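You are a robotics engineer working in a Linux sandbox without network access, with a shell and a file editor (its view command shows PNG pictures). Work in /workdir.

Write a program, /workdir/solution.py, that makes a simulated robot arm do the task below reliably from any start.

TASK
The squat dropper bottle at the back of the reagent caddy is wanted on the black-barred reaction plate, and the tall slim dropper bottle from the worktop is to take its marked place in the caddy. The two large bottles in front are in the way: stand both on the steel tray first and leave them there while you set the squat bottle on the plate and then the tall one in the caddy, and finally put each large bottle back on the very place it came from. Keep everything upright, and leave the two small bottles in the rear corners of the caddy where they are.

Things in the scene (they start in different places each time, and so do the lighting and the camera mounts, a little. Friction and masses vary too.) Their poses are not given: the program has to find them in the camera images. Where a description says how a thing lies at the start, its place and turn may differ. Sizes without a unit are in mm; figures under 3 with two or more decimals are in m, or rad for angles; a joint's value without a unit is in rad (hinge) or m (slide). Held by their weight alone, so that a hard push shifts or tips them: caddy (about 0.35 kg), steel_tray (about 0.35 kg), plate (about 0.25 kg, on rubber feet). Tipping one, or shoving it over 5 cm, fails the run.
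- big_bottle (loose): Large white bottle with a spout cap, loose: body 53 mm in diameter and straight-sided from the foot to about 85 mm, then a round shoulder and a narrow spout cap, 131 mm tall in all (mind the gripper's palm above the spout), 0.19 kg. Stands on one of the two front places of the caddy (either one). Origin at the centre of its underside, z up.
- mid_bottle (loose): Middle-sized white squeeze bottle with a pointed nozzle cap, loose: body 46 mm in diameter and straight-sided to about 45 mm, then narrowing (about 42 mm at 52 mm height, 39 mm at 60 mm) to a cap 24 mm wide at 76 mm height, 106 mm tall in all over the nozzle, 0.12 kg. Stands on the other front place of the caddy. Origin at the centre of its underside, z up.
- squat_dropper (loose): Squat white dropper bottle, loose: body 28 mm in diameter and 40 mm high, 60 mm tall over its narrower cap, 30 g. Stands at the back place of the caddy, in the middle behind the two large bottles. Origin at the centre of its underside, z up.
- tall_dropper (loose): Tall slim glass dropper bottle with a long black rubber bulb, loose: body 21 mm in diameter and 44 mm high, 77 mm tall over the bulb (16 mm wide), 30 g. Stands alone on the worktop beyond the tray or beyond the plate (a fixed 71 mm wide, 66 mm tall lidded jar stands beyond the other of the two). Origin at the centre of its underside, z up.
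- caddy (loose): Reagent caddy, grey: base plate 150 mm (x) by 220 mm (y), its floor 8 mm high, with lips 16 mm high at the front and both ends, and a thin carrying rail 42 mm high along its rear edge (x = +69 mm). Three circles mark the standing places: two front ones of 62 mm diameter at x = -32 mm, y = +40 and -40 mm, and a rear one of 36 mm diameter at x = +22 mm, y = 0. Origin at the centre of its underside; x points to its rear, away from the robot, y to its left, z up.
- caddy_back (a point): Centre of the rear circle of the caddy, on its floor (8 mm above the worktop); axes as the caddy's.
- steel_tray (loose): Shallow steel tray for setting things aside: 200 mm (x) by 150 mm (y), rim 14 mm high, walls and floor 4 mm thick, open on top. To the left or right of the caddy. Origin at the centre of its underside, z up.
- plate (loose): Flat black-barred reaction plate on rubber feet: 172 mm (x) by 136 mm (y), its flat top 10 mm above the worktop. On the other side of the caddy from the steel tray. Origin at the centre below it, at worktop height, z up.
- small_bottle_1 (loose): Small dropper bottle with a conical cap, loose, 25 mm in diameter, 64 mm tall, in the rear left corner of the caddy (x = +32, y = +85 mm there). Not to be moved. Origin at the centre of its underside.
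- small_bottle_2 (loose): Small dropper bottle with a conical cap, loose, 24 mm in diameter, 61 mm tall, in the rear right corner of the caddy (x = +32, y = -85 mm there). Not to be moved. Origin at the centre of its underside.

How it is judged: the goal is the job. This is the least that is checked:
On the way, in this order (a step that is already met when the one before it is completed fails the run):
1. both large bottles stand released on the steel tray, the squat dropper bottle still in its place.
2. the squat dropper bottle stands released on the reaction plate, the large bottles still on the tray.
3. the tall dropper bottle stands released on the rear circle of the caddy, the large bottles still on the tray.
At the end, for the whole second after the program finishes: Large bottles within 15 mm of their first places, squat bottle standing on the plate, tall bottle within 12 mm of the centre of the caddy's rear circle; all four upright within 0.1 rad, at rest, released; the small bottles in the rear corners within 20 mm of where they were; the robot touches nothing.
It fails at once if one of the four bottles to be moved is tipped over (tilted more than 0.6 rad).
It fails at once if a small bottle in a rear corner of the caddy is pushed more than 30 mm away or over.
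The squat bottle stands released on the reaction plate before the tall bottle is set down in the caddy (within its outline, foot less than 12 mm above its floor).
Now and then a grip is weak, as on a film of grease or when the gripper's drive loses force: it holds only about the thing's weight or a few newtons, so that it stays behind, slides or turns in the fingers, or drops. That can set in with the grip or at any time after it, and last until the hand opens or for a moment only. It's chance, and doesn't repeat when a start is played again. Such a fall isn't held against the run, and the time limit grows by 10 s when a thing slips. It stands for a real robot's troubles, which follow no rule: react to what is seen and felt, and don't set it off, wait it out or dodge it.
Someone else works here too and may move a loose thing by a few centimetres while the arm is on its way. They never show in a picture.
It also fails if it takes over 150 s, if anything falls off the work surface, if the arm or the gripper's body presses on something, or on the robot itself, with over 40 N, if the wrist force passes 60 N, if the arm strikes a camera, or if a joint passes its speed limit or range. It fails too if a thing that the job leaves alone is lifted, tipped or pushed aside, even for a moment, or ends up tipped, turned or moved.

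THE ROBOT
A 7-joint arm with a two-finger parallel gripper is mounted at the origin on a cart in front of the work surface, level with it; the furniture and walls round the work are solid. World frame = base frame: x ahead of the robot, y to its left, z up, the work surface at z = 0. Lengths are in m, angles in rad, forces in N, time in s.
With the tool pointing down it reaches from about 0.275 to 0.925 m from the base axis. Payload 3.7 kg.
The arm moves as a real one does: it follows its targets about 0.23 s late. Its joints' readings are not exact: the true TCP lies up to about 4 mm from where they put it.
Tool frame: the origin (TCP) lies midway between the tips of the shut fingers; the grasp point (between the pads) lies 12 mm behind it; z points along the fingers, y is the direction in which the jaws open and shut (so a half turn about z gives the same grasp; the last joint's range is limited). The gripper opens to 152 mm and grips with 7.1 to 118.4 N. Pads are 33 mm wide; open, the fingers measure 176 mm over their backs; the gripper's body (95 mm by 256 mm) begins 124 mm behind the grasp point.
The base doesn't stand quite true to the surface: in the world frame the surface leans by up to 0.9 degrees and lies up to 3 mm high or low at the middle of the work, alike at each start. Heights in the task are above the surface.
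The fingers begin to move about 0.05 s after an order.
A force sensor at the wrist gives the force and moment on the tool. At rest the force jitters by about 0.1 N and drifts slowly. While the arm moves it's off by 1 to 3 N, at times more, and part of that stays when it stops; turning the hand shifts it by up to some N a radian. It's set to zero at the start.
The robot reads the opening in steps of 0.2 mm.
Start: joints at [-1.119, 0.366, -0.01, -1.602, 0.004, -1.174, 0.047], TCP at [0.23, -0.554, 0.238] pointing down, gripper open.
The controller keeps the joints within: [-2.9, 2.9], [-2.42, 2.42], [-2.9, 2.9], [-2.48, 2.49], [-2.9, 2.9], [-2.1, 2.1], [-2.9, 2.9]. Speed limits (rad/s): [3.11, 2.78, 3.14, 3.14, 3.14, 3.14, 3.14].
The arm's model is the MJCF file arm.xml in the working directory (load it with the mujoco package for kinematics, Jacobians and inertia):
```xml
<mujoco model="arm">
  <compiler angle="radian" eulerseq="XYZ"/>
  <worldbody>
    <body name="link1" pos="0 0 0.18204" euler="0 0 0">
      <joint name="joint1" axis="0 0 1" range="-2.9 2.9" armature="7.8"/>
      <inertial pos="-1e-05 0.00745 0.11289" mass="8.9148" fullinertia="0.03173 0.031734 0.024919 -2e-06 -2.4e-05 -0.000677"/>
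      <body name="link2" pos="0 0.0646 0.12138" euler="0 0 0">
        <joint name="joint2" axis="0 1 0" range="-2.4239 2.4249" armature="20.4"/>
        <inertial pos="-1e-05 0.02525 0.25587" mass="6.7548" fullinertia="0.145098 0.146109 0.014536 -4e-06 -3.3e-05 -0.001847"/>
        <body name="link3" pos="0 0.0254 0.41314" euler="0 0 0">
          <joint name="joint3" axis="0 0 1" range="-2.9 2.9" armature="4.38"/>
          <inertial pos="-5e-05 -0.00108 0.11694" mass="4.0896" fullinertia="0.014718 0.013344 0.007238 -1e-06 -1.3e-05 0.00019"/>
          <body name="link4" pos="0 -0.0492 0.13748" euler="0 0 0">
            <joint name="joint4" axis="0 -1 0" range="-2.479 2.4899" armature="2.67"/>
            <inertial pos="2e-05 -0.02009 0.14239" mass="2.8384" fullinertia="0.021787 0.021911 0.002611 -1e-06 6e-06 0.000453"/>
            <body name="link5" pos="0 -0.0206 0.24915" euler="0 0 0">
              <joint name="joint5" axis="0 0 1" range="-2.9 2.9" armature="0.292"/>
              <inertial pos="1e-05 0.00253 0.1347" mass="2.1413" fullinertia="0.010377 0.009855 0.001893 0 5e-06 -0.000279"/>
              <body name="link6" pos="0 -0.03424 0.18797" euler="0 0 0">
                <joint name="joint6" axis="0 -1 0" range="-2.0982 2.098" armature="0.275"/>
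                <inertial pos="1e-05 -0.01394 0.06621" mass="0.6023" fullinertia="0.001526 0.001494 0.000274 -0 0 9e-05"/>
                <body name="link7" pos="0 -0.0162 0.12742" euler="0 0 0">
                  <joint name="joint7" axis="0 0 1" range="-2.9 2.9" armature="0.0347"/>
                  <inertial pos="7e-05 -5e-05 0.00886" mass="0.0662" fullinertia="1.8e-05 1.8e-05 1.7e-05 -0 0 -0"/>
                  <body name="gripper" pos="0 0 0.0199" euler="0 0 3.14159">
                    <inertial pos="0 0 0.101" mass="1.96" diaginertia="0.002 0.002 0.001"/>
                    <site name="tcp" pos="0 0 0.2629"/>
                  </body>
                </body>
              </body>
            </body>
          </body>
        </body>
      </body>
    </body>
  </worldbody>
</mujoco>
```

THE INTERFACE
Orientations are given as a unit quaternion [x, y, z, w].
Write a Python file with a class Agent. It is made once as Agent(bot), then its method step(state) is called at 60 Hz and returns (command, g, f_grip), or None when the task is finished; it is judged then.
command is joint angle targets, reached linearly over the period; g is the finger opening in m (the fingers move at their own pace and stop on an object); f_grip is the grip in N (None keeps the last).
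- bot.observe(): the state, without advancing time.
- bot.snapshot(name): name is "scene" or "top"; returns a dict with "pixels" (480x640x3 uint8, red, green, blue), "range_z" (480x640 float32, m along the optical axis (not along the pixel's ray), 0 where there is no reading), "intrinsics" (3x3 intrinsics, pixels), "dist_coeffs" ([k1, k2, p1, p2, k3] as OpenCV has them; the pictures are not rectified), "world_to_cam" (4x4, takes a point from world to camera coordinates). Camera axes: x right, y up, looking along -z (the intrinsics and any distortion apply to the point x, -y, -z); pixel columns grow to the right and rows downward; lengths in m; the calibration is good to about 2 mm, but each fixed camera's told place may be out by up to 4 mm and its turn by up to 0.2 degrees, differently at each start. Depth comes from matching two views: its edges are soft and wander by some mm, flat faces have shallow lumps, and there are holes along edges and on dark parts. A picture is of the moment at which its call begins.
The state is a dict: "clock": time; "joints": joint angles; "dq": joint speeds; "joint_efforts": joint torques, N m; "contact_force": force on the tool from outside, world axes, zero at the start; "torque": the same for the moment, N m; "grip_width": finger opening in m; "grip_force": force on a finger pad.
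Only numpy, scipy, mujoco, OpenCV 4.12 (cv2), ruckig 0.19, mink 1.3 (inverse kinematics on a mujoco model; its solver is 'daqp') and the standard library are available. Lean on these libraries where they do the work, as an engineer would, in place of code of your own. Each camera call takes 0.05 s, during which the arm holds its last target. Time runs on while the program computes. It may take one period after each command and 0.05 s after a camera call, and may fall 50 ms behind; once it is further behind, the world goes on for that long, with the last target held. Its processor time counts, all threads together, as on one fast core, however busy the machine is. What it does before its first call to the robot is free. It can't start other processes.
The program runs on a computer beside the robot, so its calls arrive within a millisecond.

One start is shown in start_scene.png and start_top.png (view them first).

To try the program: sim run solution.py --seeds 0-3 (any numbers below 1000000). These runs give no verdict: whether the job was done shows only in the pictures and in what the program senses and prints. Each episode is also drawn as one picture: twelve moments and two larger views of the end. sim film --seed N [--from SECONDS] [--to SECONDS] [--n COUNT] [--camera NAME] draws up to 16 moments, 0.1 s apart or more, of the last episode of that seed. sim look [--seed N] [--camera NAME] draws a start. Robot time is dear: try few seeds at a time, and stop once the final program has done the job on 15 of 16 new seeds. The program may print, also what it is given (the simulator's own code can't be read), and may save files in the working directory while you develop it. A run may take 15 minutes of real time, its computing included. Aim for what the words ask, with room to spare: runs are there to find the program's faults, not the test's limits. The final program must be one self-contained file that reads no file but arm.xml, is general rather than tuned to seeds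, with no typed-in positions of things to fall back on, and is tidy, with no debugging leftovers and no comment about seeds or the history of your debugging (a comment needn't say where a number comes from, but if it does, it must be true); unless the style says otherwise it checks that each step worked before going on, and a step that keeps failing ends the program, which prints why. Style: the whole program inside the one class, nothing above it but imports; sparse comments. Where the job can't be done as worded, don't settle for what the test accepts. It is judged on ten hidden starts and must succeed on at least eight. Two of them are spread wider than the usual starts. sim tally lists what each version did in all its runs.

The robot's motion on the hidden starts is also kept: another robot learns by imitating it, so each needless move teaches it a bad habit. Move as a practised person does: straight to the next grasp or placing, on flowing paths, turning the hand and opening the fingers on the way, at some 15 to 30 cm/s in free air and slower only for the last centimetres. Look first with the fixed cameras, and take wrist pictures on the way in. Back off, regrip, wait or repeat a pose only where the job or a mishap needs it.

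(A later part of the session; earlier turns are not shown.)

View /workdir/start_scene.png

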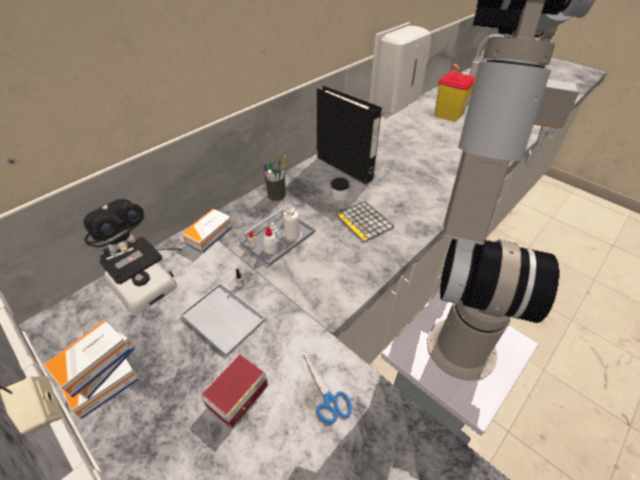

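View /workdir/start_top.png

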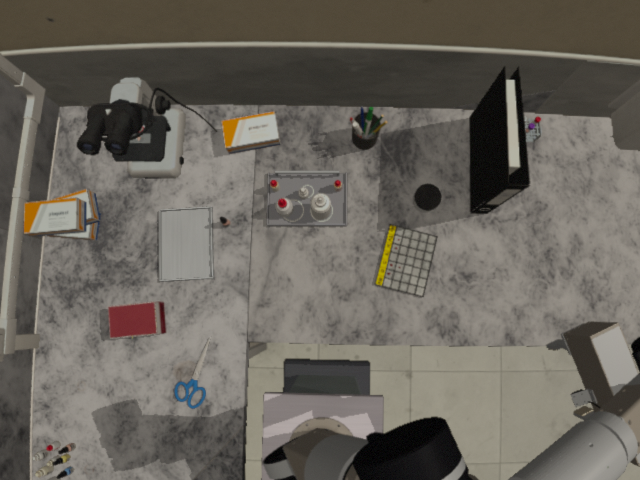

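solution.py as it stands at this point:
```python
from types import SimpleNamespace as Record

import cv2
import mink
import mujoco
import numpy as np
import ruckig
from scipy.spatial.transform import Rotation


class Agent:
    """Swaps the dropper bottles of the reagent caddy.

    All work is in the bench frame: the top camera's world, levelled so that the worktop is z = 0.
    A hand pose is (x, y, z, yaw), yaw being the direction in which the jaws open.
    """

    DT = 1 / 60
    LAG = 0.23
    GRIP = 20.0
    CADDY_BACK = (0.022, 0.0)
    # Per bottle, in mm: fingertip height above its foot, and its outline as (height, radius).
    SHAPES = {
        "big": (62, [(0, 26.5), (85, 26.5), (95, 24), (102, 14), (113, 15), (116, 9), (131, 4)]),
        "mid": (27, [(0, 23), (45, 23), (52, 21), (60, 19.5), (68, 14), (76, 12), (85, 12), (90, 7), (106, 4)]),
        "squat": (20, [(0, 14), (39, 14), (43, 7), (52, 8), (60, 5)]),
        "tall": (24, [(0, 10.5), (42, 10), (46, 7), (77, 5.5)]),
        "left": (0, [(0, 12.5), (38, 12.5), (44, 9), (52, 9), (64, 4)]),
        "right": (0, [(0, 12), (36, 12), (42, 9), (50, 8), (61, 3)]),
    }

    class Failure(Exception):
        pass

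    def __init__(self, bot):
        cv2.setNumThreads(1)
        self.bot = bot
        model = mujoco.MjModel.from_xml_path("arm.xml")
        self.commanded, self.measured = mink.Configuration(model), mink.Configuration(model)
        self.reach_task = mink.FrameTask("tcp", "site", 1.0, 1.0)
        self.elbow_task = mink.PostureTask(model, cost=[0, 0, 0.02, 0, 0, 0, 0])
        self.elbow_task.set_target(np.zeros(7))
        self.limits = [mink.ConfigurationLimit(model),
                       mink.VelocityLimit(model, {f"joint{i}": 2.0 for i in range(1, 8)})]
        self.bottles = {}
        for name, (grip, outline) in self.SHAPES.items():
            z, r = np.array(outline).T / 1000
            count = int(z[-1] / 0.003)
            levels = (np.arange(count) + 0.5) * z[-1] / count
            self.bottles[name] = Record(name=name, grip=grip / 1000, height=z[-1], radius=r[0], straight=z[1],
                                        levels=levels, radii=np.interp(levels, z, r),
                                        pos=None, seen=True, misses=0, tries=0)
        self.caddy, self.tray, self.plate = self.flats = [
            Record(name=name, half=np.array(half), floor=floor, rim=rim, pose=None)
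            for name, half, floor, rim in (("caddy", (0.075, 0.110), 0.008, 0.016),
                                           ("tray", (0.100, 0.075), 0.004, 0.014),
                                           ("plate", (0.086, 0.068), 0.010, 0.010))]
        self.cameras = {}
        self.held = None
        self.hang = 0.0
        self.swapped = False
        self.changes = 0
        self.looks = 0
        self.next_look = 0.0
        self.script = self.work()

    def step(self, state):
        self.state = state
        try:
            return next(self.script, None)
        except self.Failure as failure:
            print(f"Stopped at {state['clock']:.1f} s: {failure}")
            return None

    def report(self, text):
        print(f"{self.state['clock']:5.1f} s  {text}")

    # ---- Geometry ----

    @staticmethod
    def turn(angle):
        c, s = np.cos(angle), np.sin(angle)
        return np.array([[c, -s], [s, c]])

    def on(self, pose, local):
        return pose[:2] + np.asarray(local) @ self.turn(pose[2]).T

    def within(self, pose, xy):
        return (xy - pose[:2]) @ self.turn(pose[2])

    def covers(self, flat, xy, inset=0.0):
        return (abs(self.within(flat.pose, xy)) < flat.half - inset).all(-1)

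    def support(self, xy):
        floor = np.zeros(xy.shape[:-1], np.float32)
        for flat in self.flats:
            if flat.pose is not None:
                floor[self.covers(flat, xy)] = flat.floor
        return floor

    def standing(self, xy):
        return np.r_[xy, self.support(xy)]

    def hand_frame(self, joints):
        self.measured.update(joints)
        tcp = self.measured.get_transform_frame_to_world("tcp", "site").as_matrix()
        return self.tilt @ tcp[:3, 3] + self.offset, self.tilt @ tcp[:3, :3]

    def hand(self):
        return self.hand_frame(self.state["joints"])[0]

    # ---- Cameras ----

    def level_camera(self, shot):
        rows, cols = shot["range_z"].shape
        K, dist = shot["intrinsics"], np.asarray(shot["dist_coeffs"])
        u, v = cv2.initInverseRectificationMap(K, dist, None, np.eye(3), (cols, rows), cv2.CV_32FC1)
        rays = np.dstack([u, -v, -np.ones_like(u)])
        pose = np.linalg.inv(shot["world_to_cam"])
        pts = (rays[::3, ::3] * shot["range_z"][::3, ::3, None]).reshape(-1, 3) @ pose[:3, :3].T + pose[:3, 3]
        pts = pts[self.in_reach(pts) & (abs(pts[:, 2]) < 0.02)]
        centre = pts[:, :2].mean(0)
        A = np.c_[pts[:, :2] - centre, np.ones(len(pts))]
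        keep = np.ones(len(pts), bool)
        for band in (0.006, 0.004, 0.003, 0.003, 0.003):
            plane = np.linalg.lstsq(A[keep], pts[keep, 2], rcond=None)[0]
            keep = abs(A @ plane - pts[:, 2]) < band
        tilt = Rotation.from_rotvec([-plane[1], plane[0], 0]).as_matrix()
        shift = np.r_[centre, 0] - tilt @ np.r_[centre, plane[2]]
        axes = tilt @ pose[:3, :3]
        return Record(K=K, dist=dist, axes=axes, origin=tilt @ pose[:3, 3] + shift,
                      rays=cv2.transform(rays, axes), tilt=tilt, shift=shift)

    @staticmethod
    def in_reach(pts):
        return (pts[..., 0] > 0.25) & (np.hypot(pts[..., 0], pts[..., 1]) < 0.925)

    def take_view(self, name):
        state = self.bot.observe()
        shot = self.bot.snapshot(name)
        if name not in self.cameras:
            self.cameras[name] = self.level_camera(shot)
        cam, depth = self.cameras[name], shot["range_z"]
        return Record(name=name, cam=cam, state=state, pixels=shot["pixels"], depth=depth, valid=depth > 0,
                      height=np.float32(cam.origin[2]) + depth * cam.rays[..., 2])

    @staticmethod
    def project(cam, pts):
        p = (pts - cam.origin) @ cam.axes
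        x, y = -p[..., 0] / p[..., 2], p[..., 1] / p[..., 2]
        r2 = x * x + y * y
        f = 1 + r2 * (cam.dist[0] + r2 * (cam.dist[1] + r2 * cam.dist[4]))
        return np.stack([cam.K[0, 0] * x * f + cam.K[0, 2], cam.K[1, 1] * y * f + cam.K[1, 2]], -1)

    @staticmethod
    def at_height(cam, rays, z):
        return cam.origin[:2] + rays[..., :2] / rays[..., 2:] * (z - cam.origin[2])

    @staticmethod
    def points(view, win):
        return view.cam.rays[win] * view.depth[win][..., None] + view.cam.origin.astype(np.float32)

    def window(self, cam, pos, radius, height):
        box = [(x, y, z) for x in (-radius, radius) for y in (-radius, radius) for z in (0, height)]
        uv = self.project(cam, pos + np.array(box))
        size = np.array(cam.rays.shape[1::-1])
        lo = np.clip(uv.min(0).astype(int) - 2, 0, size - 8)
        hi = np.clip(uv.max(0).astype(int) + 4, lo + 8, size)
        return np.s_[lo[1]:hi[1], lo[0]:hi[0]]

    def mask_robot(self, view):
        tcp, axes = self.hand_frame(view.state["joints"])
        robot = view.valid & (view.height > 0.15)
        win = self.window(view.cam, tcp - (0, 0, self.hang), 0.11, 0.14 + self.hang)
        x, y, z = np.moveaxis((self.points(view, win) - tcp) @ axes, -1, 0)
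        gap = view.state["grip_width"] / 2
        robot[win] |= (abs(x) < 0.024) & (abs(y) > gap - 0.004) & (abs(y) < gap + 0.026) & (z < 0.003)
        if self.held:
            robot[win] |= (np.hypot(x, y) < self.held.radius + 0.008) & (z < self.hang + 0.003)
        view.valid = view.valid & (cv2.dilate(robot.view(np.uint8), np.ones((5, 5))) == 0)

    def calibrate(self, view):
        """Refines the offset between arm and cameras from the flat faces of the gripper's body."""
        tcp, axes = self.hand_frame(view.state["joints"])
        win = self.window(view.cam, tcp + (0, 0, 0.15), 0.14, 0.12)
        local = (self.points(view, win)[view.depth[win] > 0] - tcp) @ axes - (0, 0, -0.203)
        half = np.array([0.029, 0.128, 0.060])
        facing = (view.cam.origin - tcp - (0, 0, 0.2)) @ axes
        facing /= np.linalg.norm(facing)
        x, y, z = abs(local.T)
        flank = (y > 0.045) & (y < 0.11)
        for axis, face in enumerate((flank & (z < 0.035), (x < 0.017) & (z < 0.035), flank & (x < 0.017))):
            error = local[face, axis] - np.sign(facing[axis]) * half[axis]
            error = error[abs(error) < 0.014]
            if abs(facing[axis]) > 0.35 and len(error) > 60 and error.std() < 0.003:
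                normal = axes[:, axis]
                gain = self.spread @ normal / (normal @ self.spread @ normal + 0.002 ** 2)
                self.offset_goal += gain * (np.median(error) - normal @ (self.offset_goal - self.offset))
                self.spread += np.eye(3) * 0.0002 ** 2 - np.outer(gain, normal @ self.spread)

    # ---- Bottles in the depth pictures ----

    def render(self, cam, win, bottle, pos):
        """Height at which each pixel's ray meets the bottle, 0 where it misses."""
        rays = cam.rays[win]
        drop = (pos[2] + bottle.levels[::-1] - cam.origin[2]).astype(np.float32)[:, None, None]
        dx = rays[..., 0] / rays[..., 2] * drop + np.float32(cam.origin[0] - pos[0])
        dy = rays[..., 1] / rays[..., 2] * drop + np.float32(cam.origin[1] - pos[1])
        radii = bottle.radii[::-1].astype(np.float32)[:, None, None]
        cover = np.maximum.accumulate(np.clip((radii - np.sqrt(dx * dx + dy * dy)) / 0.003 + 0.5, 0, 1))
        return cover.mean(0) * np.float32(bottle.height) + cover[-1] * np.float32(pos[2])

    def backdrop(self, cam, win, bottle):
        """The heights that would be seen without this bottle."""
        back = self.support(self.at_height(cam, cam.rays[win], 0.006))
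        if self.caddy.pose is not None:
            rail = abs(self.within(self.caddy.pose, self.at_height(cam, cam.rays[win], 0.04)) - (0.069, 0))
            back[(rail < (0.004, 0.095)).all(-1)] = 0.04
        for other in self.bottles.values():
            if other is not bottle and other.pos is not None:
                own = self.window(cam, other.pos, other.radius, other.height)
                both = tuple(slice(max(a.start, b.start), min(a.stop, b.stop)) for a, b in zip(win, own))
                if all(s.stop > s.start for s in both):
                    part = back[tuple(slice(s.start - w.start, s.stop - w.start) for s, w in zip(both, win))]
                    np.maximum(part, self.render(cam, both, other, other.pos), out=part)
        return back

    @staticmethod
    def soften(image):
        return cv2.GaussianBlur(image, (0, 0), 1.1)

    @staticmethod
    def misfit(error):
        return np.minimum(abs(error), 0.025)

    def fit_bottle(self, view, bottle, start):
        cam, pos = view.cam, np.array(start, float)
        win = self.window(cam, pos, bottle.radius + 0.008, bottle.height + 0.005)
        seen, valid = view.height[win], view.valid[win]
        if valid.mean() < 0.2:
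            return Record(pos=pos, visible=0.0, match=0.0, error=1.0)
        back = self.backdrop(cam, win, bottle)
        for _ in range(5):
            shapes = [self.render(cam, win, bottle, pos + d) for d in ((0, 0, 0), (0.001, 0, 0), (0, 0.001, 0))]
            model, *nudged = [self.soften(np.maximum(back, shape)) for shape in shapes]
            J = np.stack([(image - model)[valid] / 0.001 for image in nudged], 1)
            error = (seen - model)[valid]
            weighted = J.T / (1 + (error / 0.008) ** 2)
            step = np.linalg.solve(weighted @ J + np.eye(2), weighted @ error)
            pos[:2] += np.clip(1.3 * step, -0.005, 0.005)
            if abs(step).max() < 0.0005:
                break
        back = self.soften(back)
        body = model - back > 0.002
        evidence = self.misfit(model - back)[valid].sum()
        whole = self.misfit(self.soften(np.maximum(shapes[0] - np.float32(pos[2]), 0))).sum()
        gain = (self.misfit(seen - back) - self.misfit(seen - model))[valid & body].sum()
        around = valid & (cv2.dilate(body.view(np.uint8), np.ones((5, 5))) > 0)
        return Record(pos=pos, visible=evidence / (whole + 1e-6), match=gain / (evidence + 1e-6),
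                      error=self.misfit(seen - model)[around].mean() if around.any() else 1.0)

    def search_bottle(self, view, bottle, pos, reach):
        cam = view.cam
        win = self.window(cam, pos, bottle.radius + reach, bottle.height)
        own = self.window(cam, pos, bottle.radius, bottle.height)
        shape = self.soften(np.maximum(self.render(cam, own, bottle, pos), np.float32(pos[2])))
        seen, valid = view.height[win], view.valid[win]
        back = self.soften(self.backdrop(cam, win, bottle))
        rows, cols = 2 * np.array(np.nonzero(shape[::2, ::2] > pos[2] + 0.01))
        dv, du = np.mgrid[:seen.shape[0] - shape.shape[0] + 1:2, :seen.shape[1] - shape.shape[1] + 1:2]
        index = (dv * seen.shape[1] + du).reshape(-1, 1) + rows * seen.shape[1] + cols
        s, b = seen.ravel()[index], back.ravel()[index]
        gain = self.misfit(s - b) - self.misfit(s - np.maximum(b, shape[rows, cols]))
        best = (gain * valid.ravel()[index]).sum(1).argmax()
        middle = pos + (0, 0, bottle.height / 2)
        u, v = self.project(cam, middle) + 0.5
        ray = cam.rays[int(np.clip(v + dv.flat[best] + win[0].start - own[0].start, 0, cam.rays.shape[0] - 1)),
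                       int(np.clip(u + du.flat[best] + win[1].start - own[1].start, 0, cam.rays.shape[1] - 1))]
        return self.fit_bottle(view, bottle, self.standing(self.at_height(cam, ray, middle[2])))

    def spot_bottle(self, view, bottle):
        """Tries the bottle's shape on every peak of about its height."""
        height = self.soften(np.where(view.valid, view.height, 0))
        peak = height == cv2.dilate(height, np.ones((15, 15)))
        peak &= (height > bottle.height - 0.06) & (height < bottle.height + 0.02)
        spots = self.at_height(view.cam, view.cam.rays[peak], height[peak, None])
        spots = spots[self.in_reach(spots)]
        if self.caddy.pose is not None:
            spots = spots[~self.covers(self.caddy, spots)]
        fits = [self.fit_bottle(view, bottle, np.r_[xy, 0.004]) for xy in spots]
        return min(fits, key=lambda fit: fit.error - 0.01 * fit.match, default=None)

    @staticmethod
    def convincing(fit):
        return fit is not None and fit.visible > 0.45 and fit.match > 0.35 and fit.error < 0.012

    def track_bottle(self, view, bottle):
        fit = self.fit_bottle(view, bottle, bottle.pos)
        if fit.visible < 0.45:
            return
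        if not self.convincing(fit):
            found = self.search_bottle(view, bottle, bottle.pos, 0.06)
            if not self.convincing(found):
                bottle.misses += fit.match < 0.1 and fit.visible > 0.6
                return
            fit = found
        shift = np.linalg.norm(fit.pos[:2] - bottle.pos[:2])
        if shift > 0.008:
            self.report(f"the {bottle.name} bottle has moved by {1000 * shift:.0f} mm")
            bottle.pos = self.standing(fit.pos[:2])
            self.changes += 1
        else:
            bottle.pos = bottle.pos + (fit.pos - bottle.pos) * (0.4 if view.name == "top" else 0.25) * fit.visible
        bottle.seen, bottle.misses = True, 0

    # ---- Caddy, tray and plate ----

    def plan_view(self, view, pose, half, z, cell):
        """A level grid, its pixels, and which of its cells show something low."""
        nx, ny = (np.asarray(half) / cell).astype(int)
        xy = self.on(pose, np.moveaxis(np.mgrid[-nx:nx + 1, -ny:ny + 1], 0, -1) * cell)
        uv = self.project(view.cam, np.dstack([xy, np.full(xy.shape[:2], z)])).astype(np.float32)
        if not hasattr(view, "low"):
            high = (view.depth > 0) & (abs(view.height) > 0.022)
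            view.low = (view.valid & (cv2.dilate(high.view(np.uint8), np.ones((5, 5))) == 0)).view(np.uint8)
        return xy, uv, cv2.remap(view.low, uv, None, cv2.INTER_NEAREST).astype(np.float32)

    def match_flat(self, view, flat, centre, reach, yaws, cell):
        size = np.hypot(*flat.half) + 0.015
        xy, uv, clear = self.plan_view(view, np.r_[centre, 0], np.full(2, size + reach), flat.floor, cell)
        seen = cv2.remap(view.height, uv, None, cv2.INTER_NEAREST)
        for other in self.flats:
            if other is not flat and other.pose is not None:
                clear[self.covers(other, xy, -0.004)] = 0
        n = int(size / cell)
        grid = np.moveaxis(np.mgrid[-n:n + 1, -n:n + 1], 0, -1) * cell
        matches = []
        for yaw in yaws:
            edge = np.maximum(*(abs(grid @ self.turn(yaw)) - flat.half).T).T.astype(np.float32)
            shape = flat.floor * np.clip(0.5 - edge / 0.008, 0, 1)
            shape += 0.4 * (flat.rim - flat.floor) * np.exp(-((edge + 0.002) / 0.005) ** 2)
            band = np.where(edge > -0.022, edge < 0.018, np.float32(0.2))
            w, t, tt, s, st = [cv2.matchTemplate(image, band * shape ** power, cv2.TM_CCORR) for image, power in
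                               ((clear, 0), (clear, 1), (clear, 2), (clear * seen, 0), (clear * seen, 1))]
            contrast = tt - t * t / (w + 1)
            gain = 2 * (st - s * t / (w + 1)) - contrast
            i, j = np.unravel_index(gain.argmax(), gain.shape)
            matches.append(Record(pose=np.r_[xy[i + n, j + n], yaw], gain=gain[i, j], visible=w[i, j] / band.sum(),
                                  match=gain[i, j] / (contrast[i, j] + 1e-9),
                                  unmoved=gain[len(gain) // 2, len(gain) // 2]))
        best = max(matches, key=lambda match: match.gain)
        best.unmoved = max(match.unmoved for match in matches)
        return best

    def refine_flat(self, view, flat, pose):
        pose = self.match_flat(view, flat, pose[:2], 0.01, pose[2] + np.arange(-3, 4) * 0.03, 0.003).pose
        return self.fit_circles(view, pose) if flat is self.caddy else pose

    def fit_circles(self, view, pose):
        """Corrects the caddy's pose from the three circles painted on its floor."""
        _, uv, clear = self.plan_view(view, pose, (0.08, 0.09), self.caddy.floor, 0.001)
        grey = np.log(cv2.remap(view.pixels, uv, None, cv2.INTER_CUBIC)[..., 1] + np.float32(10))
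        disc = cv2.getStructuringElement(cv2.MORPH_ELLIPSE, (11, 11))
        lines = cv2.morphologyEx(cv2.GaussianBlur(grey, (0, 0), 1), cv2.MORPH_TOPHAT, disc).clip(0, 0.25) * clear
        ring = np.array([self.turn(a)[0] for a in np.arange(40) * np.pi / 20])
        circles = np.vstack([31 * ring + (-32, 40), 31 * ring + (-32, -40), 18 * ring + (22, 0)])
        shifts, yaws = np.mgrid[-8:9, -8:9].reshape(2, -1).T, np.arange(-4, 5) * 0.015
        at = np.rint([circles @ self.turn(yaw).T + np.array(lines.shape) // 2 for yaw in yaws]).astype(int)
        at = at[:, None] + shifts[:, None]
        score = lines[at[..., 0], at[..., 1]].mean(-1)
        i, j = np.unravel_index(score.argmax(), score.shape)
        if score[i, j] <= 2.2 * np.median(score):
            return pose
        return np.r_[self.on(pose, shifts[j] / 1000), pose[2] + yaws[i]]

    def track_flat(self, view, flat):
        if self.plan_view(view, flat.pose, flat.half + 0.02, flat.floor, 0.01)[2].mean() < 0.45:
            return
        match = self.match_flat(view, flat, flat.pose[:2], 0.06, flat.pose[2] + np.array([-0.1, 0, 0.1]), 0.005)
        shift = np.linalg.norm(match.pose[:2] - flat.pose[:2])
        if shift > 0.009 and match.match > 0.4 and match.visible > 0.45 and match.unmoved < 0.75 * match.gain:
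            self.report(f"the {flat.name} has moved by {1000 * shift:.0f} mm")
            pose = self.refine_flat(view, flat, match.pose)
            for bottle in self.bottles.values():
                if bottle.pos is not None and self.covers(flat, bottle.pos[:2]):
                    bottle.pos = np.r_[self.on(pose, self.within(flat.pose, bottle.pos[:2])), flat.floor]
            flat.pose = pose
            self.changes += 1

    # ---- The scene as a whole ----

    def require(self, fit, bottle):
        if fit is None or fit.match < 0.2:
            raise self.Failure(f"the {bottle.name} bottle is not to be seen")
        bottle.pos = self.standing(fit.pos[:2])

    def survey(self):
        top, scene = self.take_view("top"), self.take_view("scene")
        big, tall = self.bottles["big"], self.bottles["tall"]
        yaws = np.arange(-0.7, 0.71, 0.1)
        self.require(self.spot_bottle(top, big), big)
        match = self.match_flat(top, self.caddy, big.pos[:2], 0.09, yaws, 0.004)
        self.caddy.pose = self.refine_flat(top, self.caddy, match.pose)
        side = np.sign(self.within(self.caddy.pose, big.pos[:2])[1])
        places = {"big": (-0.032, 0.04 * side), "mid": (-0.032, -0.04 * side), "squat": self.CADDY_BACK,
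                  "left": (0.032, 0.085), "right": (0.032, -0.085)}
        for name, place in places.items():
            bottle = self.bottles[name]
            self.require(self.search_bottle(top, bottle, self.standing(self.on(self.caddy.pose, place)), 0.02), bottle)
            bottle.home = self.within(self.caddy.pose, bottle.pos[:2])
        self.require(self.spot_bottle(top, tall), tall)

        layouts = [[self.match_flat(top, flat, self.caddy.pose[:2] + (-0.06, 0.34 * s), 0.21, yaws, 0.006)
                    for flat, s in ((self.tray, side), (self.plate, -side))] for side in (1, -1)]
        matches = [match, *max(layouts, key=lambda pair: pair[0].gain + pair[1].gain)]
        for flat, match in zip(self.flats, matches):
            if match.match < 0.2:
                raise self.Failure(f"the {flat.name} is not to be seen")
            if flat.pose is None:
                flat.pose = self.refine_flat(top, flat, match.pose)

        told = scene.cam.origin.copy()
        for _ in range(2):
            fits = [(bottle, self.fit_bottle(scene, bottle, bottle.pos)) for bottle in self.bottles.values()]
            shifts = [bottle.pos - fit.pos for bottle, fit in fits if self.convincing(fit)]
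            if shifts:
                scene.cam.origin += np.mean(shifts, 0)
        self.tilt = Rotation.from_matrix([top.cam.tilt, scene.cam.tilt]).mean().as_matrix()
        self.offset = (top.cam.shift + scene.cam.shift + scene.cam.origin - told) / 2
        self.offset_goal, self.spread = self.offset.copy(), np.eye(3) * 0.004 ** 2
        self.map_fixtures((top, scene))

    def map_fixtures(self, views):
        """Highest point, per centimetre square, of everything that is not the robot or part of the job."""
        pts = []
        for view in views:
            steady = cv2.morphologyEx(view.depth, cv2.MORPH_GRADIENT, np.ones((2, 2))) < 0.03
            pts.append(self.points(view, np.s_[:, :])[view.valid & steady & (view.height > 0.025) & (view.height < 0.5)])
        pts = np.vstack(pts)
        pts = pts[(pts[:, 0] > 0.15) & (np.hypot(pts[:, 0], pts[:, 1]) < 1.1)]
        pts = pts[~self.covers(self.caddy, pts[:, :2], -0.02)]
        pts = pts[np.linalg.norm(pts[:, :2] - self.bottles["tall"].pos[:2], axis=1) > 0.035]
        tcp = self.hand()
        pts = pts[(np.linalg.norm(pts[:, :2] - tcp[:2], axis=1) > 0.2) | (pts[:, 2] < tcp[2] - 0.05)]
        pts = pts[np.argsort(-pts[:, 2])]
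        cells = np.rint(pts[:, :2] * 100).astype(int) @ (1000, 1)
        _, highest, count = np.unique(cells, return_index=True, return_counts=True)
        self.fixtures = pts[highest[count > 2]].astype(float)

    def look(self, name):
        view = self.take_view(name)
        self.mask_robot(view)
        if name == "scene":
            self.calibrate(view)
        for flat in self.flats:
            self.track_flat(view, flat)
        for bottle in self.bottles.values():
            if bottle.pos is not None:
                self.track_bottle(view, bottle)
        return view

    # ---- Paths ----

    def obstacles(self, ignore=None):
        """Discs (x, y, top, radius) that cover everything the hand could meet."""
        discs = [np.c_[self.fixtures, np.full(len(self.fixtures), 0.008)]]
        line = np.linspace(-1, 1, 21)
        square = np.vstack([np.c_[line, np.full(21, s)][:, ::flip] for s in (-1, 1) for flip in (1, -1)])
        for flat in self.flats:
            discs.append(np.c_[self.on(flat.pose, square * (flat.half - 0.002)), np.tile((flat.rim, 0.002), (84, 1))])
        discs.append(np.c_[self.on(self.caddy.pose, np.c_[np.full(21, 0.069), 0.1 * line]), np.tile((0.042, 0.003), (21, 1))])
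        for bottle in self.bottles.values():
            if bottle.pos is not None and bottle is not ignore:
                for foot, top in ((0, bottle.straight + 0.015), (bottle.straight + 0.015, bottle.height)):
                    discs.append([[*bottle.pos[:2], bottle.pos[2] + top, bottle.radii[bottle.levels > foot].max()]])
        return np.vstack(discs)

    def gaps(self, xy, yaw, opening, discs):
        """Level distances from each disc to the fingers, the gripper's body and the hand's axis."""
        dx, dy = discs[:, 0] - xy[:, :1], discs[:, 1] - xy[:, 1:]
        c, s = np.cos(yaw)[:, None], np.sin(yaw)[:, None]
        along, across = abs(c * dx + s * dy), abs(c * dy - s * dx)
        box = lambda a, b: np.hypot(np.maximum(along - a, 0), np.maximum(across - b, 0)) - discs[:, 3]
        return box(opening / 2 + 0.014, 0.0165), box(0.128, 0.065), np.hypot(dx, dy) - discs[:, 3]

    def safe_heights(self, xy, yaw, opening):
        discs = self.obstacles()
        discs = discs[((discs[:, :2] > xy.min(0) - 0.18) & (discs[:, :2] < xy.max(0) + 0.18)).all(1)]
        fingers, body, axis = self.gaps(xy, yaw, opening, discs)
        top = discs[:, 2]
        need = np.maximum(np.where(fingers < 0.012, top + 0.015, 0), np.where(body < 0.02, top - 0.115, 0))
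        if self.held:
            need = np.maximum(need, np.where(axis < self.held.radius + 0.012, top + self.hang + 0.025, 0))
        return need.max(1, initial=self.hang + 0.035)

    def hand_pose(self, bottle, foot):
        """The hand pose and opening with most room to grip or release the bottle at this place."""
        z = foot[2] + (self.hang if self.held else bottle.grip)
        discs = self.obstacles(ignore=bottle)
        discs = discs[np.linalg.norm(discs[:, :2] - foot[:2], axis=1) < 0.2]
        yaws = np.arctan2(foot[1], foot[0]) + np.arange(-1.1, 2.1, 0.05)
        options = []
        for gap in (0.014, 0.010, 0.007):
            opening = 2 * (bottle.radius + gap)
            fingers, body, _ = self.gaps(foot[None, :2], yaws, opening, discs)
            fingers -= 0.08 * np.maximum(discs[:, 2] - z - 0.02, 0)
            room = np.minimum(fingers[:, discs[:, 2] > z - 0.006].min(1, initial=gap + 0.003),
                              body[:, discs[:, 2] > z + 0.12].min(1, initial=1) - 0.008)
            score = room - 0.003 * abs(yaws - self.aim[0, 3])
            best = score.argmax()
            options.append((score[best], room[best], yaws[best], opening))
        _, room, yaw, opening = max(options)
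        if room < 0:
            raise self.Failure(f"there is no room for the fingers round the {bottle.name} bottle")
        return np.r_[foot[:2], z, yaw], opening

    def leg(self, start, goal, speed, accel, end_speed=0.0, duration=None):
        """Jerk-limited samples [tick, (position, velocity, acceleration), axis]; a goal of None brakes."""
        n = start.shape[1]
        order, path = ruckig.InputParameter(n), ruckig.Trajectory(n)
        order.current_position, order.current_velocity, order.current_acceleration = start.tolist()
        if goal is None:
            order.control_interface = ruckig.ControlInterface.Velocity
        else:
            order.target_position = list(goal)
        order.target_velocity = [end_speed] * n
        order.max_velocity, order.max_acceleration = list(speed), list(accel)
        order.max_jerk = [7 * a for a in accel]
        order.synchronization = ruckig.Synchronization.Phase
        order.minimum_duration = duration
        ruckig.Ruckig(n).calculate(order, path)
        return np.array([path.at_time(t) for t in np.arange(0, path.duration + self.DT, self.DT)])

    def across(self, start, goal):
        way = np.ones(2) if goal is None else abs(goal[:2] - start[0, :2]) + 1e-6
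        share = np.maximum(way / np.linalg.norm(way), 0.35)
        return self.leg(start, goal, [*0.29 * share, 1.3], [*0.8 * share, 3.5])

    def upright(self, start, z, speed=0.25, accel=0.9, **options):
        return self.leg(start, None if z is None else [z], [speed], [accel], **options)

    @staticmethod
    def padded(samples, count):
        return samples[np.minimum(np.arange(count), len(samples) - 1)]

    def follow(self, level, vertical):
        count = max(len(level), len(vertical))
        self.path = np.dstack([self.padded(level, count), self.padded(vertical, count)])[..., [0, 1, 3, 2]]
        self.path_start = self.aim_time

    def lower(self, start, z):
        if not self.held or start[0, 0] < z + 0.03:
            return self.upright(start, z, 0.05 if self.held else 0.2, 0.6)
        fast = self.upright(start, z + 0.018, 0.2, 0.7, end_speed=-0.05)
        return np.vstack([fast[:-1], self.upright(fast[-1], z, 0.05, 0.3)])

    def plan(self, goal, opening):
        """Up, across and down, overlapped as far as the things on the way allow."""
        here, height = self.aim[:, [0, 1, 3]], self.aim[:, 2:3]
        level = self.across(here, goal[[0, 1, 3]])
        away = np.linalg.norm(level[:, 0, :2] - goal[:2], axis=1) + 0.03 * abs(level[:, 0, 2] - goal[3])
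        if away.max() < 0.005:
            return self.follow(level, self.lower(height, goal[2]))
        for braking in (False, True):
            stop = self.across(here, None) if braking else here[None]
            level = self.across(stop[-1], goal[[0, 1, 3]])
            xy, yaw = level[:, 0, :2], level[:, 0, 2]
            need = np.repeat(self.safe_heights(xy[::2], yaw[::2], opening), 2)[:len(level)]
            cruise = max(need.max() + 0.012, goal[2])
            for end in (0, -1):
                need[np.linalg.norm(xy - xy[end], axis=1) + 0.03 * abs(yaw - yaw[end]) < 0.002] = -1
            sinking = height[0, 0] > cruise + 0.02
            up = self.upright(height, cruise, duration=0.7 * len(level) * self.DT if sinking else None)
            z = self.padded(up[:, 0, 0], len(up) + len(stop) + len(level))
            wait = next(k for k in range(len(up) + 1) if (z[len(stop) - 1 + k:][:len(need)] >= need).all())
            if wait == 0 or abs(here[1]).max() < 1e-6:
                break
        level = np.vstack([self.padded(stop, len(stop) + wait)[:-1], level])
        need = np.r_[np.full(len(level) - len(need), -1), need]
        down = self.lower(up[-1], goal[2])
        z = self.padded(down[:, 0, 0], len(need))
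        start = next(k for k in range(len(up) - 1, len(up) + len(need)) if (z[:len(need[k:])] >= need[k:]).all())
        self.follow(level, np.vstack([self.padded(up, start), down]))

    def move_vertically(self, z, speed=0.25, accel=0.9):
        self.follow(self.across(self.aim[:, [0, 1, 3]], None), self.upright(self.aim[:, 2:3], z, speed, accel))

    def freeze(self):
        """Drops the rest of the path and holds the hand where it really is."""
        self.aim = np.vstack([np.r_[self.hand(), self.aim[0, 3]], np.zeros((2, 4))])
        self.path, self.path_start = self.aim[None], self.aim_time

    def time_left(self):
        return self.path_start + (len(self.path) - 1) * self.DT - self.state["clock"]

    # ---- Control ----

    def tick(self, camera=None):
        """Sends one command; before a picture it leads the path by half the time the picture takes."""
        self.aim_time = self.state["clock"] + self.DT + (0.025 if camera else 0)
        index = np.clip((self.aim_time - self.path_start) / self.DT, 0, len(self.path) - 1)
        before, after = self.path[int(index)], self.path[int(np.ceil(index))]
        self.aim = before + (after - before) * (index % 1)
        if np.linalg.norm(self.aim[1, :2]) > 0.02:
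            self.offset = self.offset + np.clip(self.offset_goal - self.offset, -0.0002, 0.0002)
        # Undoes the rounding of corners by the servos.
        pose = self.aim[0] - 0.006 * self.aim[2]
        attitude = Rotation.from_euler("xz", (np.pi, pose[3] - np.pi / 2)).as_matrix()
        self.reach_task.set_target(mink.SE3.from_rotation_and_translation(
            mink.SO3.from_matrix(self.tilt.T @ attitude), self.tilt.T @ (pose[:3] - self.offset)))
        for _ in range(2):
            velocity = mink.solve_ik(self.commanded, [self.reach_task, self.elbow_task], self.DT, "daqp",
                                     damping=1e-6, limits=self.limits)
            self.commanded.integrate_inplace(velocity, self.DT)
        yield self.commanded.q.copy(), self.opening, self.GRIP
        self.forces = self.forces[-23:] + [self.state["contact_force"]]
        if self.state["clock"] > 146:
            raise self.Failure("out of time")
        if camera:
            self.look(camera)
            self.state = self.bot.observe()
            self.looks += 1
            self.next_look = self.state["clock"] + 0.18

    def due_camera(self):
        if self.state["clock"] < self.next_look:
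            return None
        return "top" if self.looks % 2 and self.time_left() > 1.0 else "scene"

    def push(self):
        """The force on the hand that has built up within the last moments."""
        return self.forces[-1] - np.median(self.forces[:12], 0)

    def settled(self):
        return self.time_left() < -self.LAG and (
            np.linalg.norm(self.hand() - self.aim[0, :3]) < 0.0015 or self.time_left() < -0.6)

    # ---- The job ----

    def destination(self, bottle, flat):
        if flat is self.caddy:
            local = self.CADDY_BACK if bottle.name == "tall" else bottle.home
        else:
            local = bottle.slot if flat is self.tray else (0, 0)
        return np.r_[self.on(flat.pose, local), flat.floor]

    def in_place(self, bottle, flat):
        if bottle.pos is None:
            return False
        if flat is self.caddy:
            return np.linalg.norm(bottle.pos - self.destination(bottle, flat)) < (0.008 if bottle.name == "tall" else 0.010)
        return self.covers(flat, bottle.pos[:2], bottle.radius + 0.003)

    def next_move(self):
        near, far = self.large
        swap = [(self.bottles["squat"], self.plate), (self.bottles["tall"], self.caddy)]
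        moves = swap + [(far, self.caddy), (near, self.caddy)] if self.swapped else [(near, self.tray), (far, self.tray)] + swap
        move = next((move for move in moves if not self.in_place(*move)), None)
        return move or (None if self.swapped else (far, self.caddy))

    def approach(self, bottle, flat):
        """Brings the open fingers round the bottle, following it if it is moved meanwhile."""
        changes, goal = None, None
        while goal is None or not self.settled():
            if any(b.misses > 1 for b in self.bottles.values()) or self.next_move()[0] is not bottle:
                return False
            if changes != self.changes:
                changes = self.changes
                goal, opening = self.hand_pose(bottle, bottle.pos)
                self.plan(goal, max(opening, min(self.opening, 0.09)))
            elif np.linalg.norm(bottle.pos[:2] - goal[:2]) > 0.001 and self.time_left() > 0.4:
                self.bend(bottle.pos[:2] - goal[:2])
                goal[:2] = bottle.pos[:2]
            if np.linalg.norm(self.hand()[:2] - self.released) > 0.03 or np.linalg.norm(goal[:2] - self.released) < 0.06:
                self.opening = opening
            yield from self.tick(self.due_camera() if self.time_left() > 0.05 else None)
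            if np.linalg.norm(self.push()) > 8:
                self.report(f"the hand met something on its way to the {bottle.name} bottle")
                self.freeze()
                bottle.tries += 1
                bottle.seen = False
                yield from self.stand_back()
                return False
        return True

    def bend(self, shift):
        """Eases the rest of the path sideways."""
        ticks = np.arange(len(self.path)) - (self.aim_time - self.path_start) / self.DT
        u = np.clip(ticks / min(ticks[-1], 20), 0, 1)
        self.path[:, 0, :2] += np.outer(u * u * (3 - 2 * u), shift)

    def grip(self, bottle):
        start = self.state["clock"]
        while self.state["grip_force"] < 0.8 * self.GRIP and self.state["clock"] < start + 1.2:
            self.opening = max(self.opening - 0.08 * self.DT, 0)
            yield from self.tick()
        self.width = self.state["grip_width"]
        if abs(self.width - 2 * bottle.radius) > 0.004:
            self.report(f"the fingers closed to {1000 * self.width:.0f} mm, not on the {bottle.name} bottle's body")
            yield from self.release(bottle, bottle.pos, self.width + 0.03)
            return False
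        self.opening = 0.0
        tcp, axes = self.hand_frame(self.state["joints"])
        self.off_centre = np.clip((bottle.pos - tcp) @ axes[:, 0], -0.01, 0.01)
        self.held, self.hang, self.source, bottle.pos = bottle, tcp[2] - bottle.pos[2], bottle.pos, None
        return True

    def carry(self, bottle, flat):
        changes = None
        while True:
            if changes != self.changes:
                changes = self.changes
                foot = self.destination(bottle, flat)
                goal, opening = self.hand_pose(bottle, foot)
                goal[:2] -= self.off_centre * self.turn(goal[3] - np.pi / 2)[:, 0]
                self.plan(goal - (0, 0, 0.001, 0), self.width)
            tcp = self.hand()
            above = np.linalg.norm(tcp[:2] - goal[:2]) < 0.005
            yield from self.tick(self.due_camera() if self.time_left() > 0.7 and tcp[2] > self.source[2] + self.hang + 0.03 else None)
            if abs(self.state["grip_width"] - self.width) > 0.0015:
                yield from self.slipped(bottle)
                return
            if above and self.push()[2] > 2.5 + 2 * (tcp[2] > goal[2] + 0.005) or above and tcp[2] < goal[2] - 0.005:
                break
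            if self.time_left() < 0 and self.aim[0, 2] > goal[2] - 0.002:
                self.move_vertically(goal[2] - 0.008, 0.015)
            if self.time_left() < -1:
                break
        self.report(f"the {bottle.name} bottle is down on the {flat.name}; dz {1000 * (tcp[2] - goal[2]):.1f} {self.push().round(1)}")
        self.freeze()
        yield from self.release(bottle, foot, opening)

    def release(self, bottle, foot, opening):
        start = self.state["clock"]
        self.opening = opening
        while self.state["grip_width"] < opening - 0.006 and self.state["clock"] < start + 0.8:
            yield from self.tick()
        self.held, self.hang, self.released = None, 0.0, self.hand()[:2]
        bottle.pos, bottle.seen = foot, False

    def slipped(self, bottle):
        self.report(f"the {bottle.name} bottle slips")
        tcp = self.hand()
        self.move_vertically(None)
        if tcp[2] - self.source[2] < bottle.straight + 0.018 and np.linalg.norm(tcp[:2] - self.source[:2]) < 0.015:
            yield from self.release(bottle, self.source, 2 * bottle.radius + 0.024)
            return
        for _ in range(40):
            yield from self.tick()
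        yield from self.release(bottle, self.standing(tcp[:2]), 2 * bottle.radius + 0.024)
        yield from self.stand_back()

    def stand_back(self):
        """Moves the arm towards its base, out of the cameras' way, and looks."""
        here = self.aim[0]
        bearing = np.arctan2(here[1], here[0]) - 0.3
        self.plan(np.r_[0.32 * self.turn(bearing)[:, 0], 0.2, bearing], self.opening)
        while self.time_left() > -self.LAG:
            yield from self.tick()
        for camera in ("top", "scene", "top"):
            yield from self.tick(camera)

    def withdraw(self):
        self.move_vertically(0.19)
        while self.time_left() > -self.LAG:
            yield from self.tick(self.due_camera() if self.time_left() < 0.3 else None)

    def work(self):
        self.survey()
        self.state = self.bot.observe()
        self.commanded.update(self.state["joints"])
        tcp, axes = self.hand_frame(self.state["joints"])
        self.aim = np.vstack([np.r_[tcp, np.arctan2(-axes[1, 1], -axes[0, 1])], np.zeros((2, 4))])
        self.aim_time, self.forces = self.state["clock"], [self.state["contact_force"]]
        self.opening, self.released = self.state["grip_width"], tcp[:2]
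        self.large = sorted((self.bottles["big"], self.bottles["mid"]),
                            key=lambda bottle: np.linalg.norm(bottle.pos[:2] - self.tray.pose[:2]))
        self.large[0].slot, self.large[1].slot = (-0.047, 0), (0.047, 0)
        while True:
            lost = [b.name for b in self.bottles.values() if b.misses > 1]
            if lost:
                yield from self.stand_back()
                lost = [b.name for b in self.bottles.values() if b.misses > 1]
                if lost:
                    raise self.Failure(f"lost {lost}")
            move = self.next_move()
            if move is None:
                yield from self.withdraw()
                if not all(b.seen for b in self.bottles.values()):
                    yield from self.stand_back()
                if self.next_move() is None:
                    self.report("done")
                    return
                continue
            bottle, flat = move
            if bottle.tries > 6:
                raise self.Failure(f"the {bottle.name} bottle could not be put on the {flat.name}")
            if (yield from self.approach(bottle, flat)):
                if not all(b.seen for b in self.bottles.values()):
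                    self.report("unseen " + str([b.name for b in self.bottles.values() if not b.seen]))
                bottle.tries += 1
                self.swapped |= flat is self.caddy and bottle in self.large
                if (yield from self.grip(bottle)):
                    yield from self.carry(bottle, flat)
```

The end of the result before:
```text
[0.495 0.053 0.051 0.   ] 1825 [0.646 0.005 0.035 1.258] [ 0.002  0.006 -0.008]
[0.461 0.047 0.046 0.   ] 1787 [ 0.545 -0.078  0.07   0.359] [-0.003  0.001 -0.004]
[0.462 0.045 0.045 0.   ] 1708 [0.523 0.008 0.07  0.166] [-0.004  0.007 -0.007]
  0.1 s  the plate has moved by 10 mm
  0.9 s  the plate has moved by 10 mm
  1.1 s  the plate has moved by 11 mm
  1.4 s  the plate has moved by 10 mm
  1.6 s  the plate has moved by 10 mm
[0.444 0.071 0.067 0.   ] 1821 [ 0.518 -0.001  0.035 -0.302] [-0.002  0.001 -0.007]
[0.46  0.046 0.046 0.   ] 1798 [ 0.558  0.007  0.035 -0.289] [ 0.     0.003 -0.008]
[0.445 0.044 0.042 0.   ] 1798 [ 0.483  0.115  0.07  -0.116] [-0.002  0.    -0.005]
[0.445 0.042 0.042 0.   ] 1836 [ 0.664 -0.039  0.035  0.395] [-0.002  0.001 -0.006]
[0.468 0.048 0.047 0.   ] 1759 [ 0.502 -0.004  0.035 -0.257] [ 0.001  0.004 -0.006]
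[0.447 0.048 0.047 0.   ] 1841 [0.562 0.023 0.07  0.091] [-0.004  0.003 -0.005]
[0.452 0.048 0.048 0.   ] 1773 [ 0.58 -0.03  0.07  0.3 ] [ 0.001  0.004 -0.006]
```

```bash
cd /workdir; python - <<'E'
s=open('solution.py').read()
a=s.index("        shift = np.linalg.norm(match.pose[:2] - flat.pose[:2])");b=s.index("            for bottle in self.bottles.values():\n                if bottle.pos is not None and self.covers(flat")
s=s[:a]+'''        least = 0.009 if flat is self.caddy else 0.015
        if (np.linalg.norm(match.pose[:2] - flat.pose[:2]) < least or min(match.match, match.visible) < 0.45
                or match.unmoved > 0.75 * match.gain):
            return
        pose = self.refine_flat(view, flat, match.pose)
        shift = np.linalg.norm(pose[:2] - flat.pose[:2])
        if shift > least:
            self.report(f"the {flat.name} has moved by {1000 * shift:.0f} mm")
'''+s[b:]
open('solution.py','w').write(s)
E
python mkdev.py; sim run dev.py --seeds 0-1
```

```text
seed 0: stopped at 40.14 s: the program stopped with an error, or used up its computing time (40.14 s, 0.34 s of it while the program computed)
  peaks (forces smoothed over 0.04 s; joint_speed as a share of its limit): {'wrist_N': 32.33, 'joint_speed': 0.18}
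  printed:
    Traceback (most recent call last):
      File "/workdir/dev.py", line 835, in step
        pickle.dump(dict(L=s.L,V=s.V,F=s.F,R=getattr(s,'R',[]),cams=s.cameras,tilt=s.tilt,fix=s.fixtures,home={n:getattr(b,'home',None) for n,b in s.bottles.items()}),open('/workdir/data/run%s.pkl'%tag,'wb'))
        ~~~~~~~~~~~^^^^^^^^^^^^^^^^^^^^^^^^^^^^^^^^^^^^^^^^^^^^^^^^^^^^^^^^^^^^^^^^^^^^^^^^^^^^^^^^^^^^^^^^^^^^^^^^^^^^^^^^^^^^^^^^^^^^^^^^^^^^^^^^^^^^^^^^^^^^^^^^^^^^^^^^^^^^^^^^^^^^^^^^^^^^^^^^^^^^^^^^^^^^^
    OSError: [Errno 27] File too large
      7.1 s  the mid bottle is down on the tray; dz 0.7 [-2.2  4.6 24.9]
     13.3 s  the big bottle is down on the tray; dz 0.4 [-0.5  0.3  4.5]
     20.1 s  the squat bottle is down on the plate; dz 0.9 [-0.   0.5  3.4]
     26.2 s  the tall bottle is down on the caddy; dz 1.4 [-0.2 -0.4  3.4]
     32.3 s  the big bottle is down on the caddy; dz -1.2 [ 0.6 -0.4 14.1]
     38.6 s  the mid bottle is down on the caddy; dz 0.1 [-0.9  0.4  3.9]
     40.1 s  done
    log 69375 offset [-0.3  2.4 -6.2]
seed 1: stopped at 40.53 s: the program stopped with an error, or used up its computing time (40.53 s, 0.33 s of it while the program computed)
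  peaks (forces smoothed over 0.04 s; joint_speed as a share of its limit): {'wrist_N': 32.32, 'joint_speed': 0.61}
  printed:
    Traceback (most recent call last):
      File "/workdir/dev.py", line 835, in step
        pickle.dump(dict(L=s.L,V=s.V,F=s.F,R=getattr(s,'R',[]),cams=s.cameras,tilt=s.tilt,fix=s.fixtures,home={n:getattr(b,'home',None) for n,b in s.bottles.items()}),open('/workdir/data/run%s.pkl'%tag,'wb'))
        ~~~~~~~~~~~^^^^^^^^^^^^^^^^^^^^^^^^^^^^^^^^^^^^^^^^^^^^^^^^^^^^^^^^^^^^^^^^^^^^^^^^^^^^^^^^^^^^^^^^^^^^^^^^^^^^^^^^^^^^^^^^^^^^^^^^^^^^^^^^^^^^^^^^^^^^^^^^^^^^^^^^^^^^^^^^^^^^^^^^^^^^^^^^^^^^^^^^^^^^^
    OSError: [Errno 27] File too large
      6.8 s  the big bottle is down on the tray; dz 1.6 [-0.8  2.6 13.6]
     13.4 s  the mid bottle is down on the tray; dz 1.5 [-0.5  1.9 14.4]
     19.3 s  the squat bottle is down on the plate; dz 1.3 [-0.7 -1.  23.1]
     26.0 s  the tall bottle is down on the caddy; dz -0.9 [-1.5  0.1 12.1]
     32.6 s  the mid bottle is down on the caddy; dz -1.2 [-1.2 -1.1 13.4]
     39.1 s  the big bottle is down on the caddy; dz -0.6 [-1.   0.2  8.1]
     40.5 s  done
    log 65052 offset [-5.1  6.4 -5. ]
seed 0 drawn, picture: /workdir/pics/film_13_0.png
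seed 1 drawn, picture: /workdir/pics/film_13_1.png
2 run
```

View /workdir/pics/film_13_0.png

```bash
cd /workdir; ls -la data | tail -5; df -h . | tail -1; rm data/run*
```

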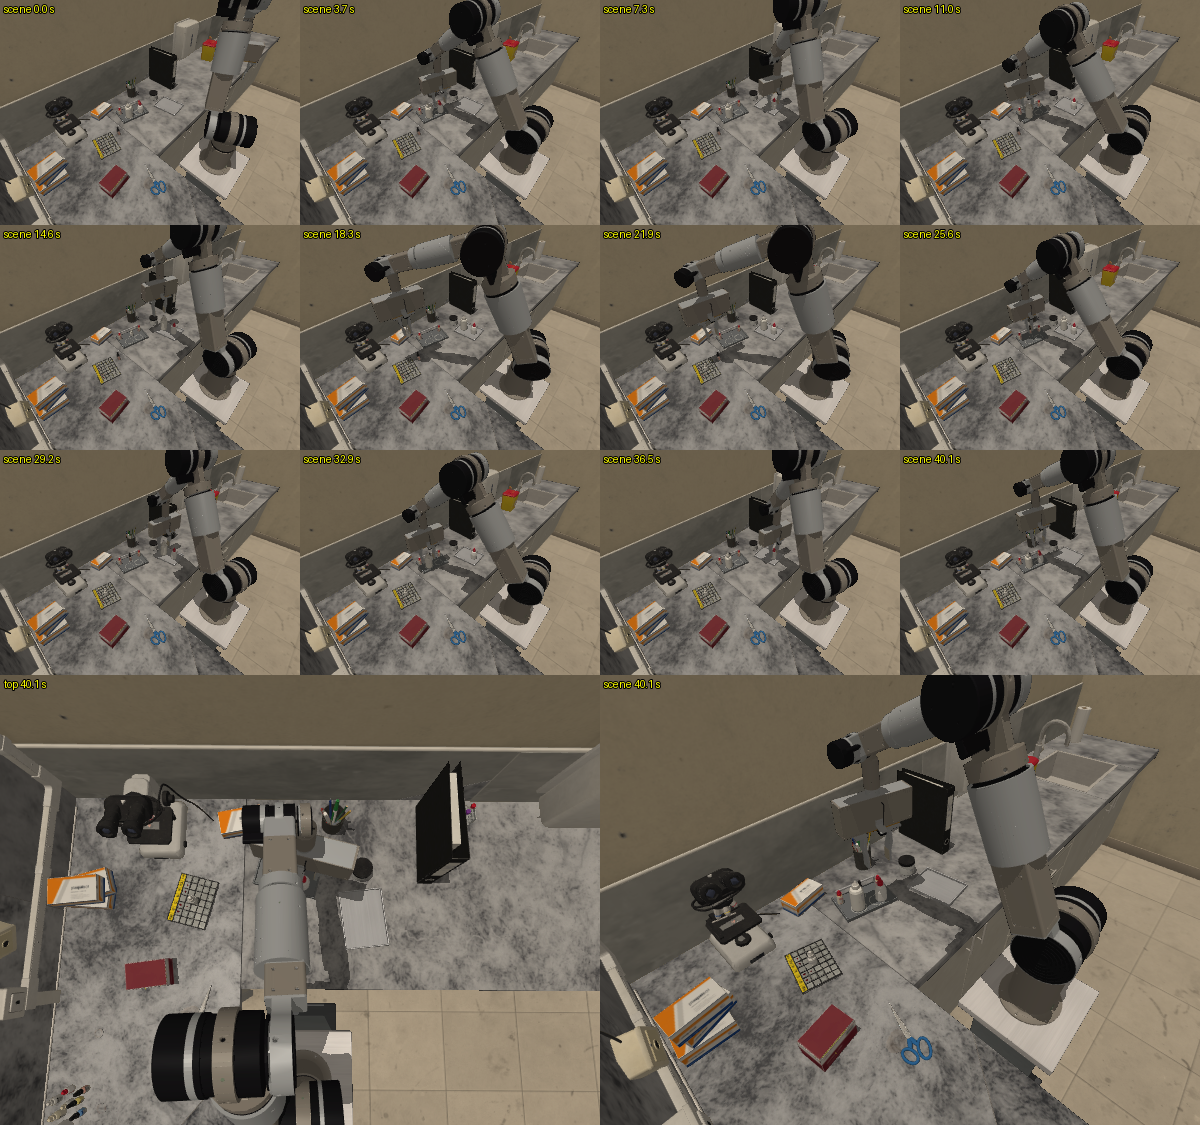

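```text
-rw-r--r-- 1 agent agent  8604124 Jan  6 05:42 c1799214172319_975.pkl
-rw-r--r-- 1 agent agent  8604124 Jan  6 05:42 c1799214175479_988.pkl
-rw-r--r-- 1 agent agent 21874674 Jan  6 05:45 probe.pkl
-rw-r--r-- 1 agent agent 67108864 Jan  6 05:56 run65052.pkl
-rw-r--r-- 1 agent agent 67108864 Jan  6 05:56 run69375.pkl
/dev/vda        252G  2.2G   79G   3% /
```

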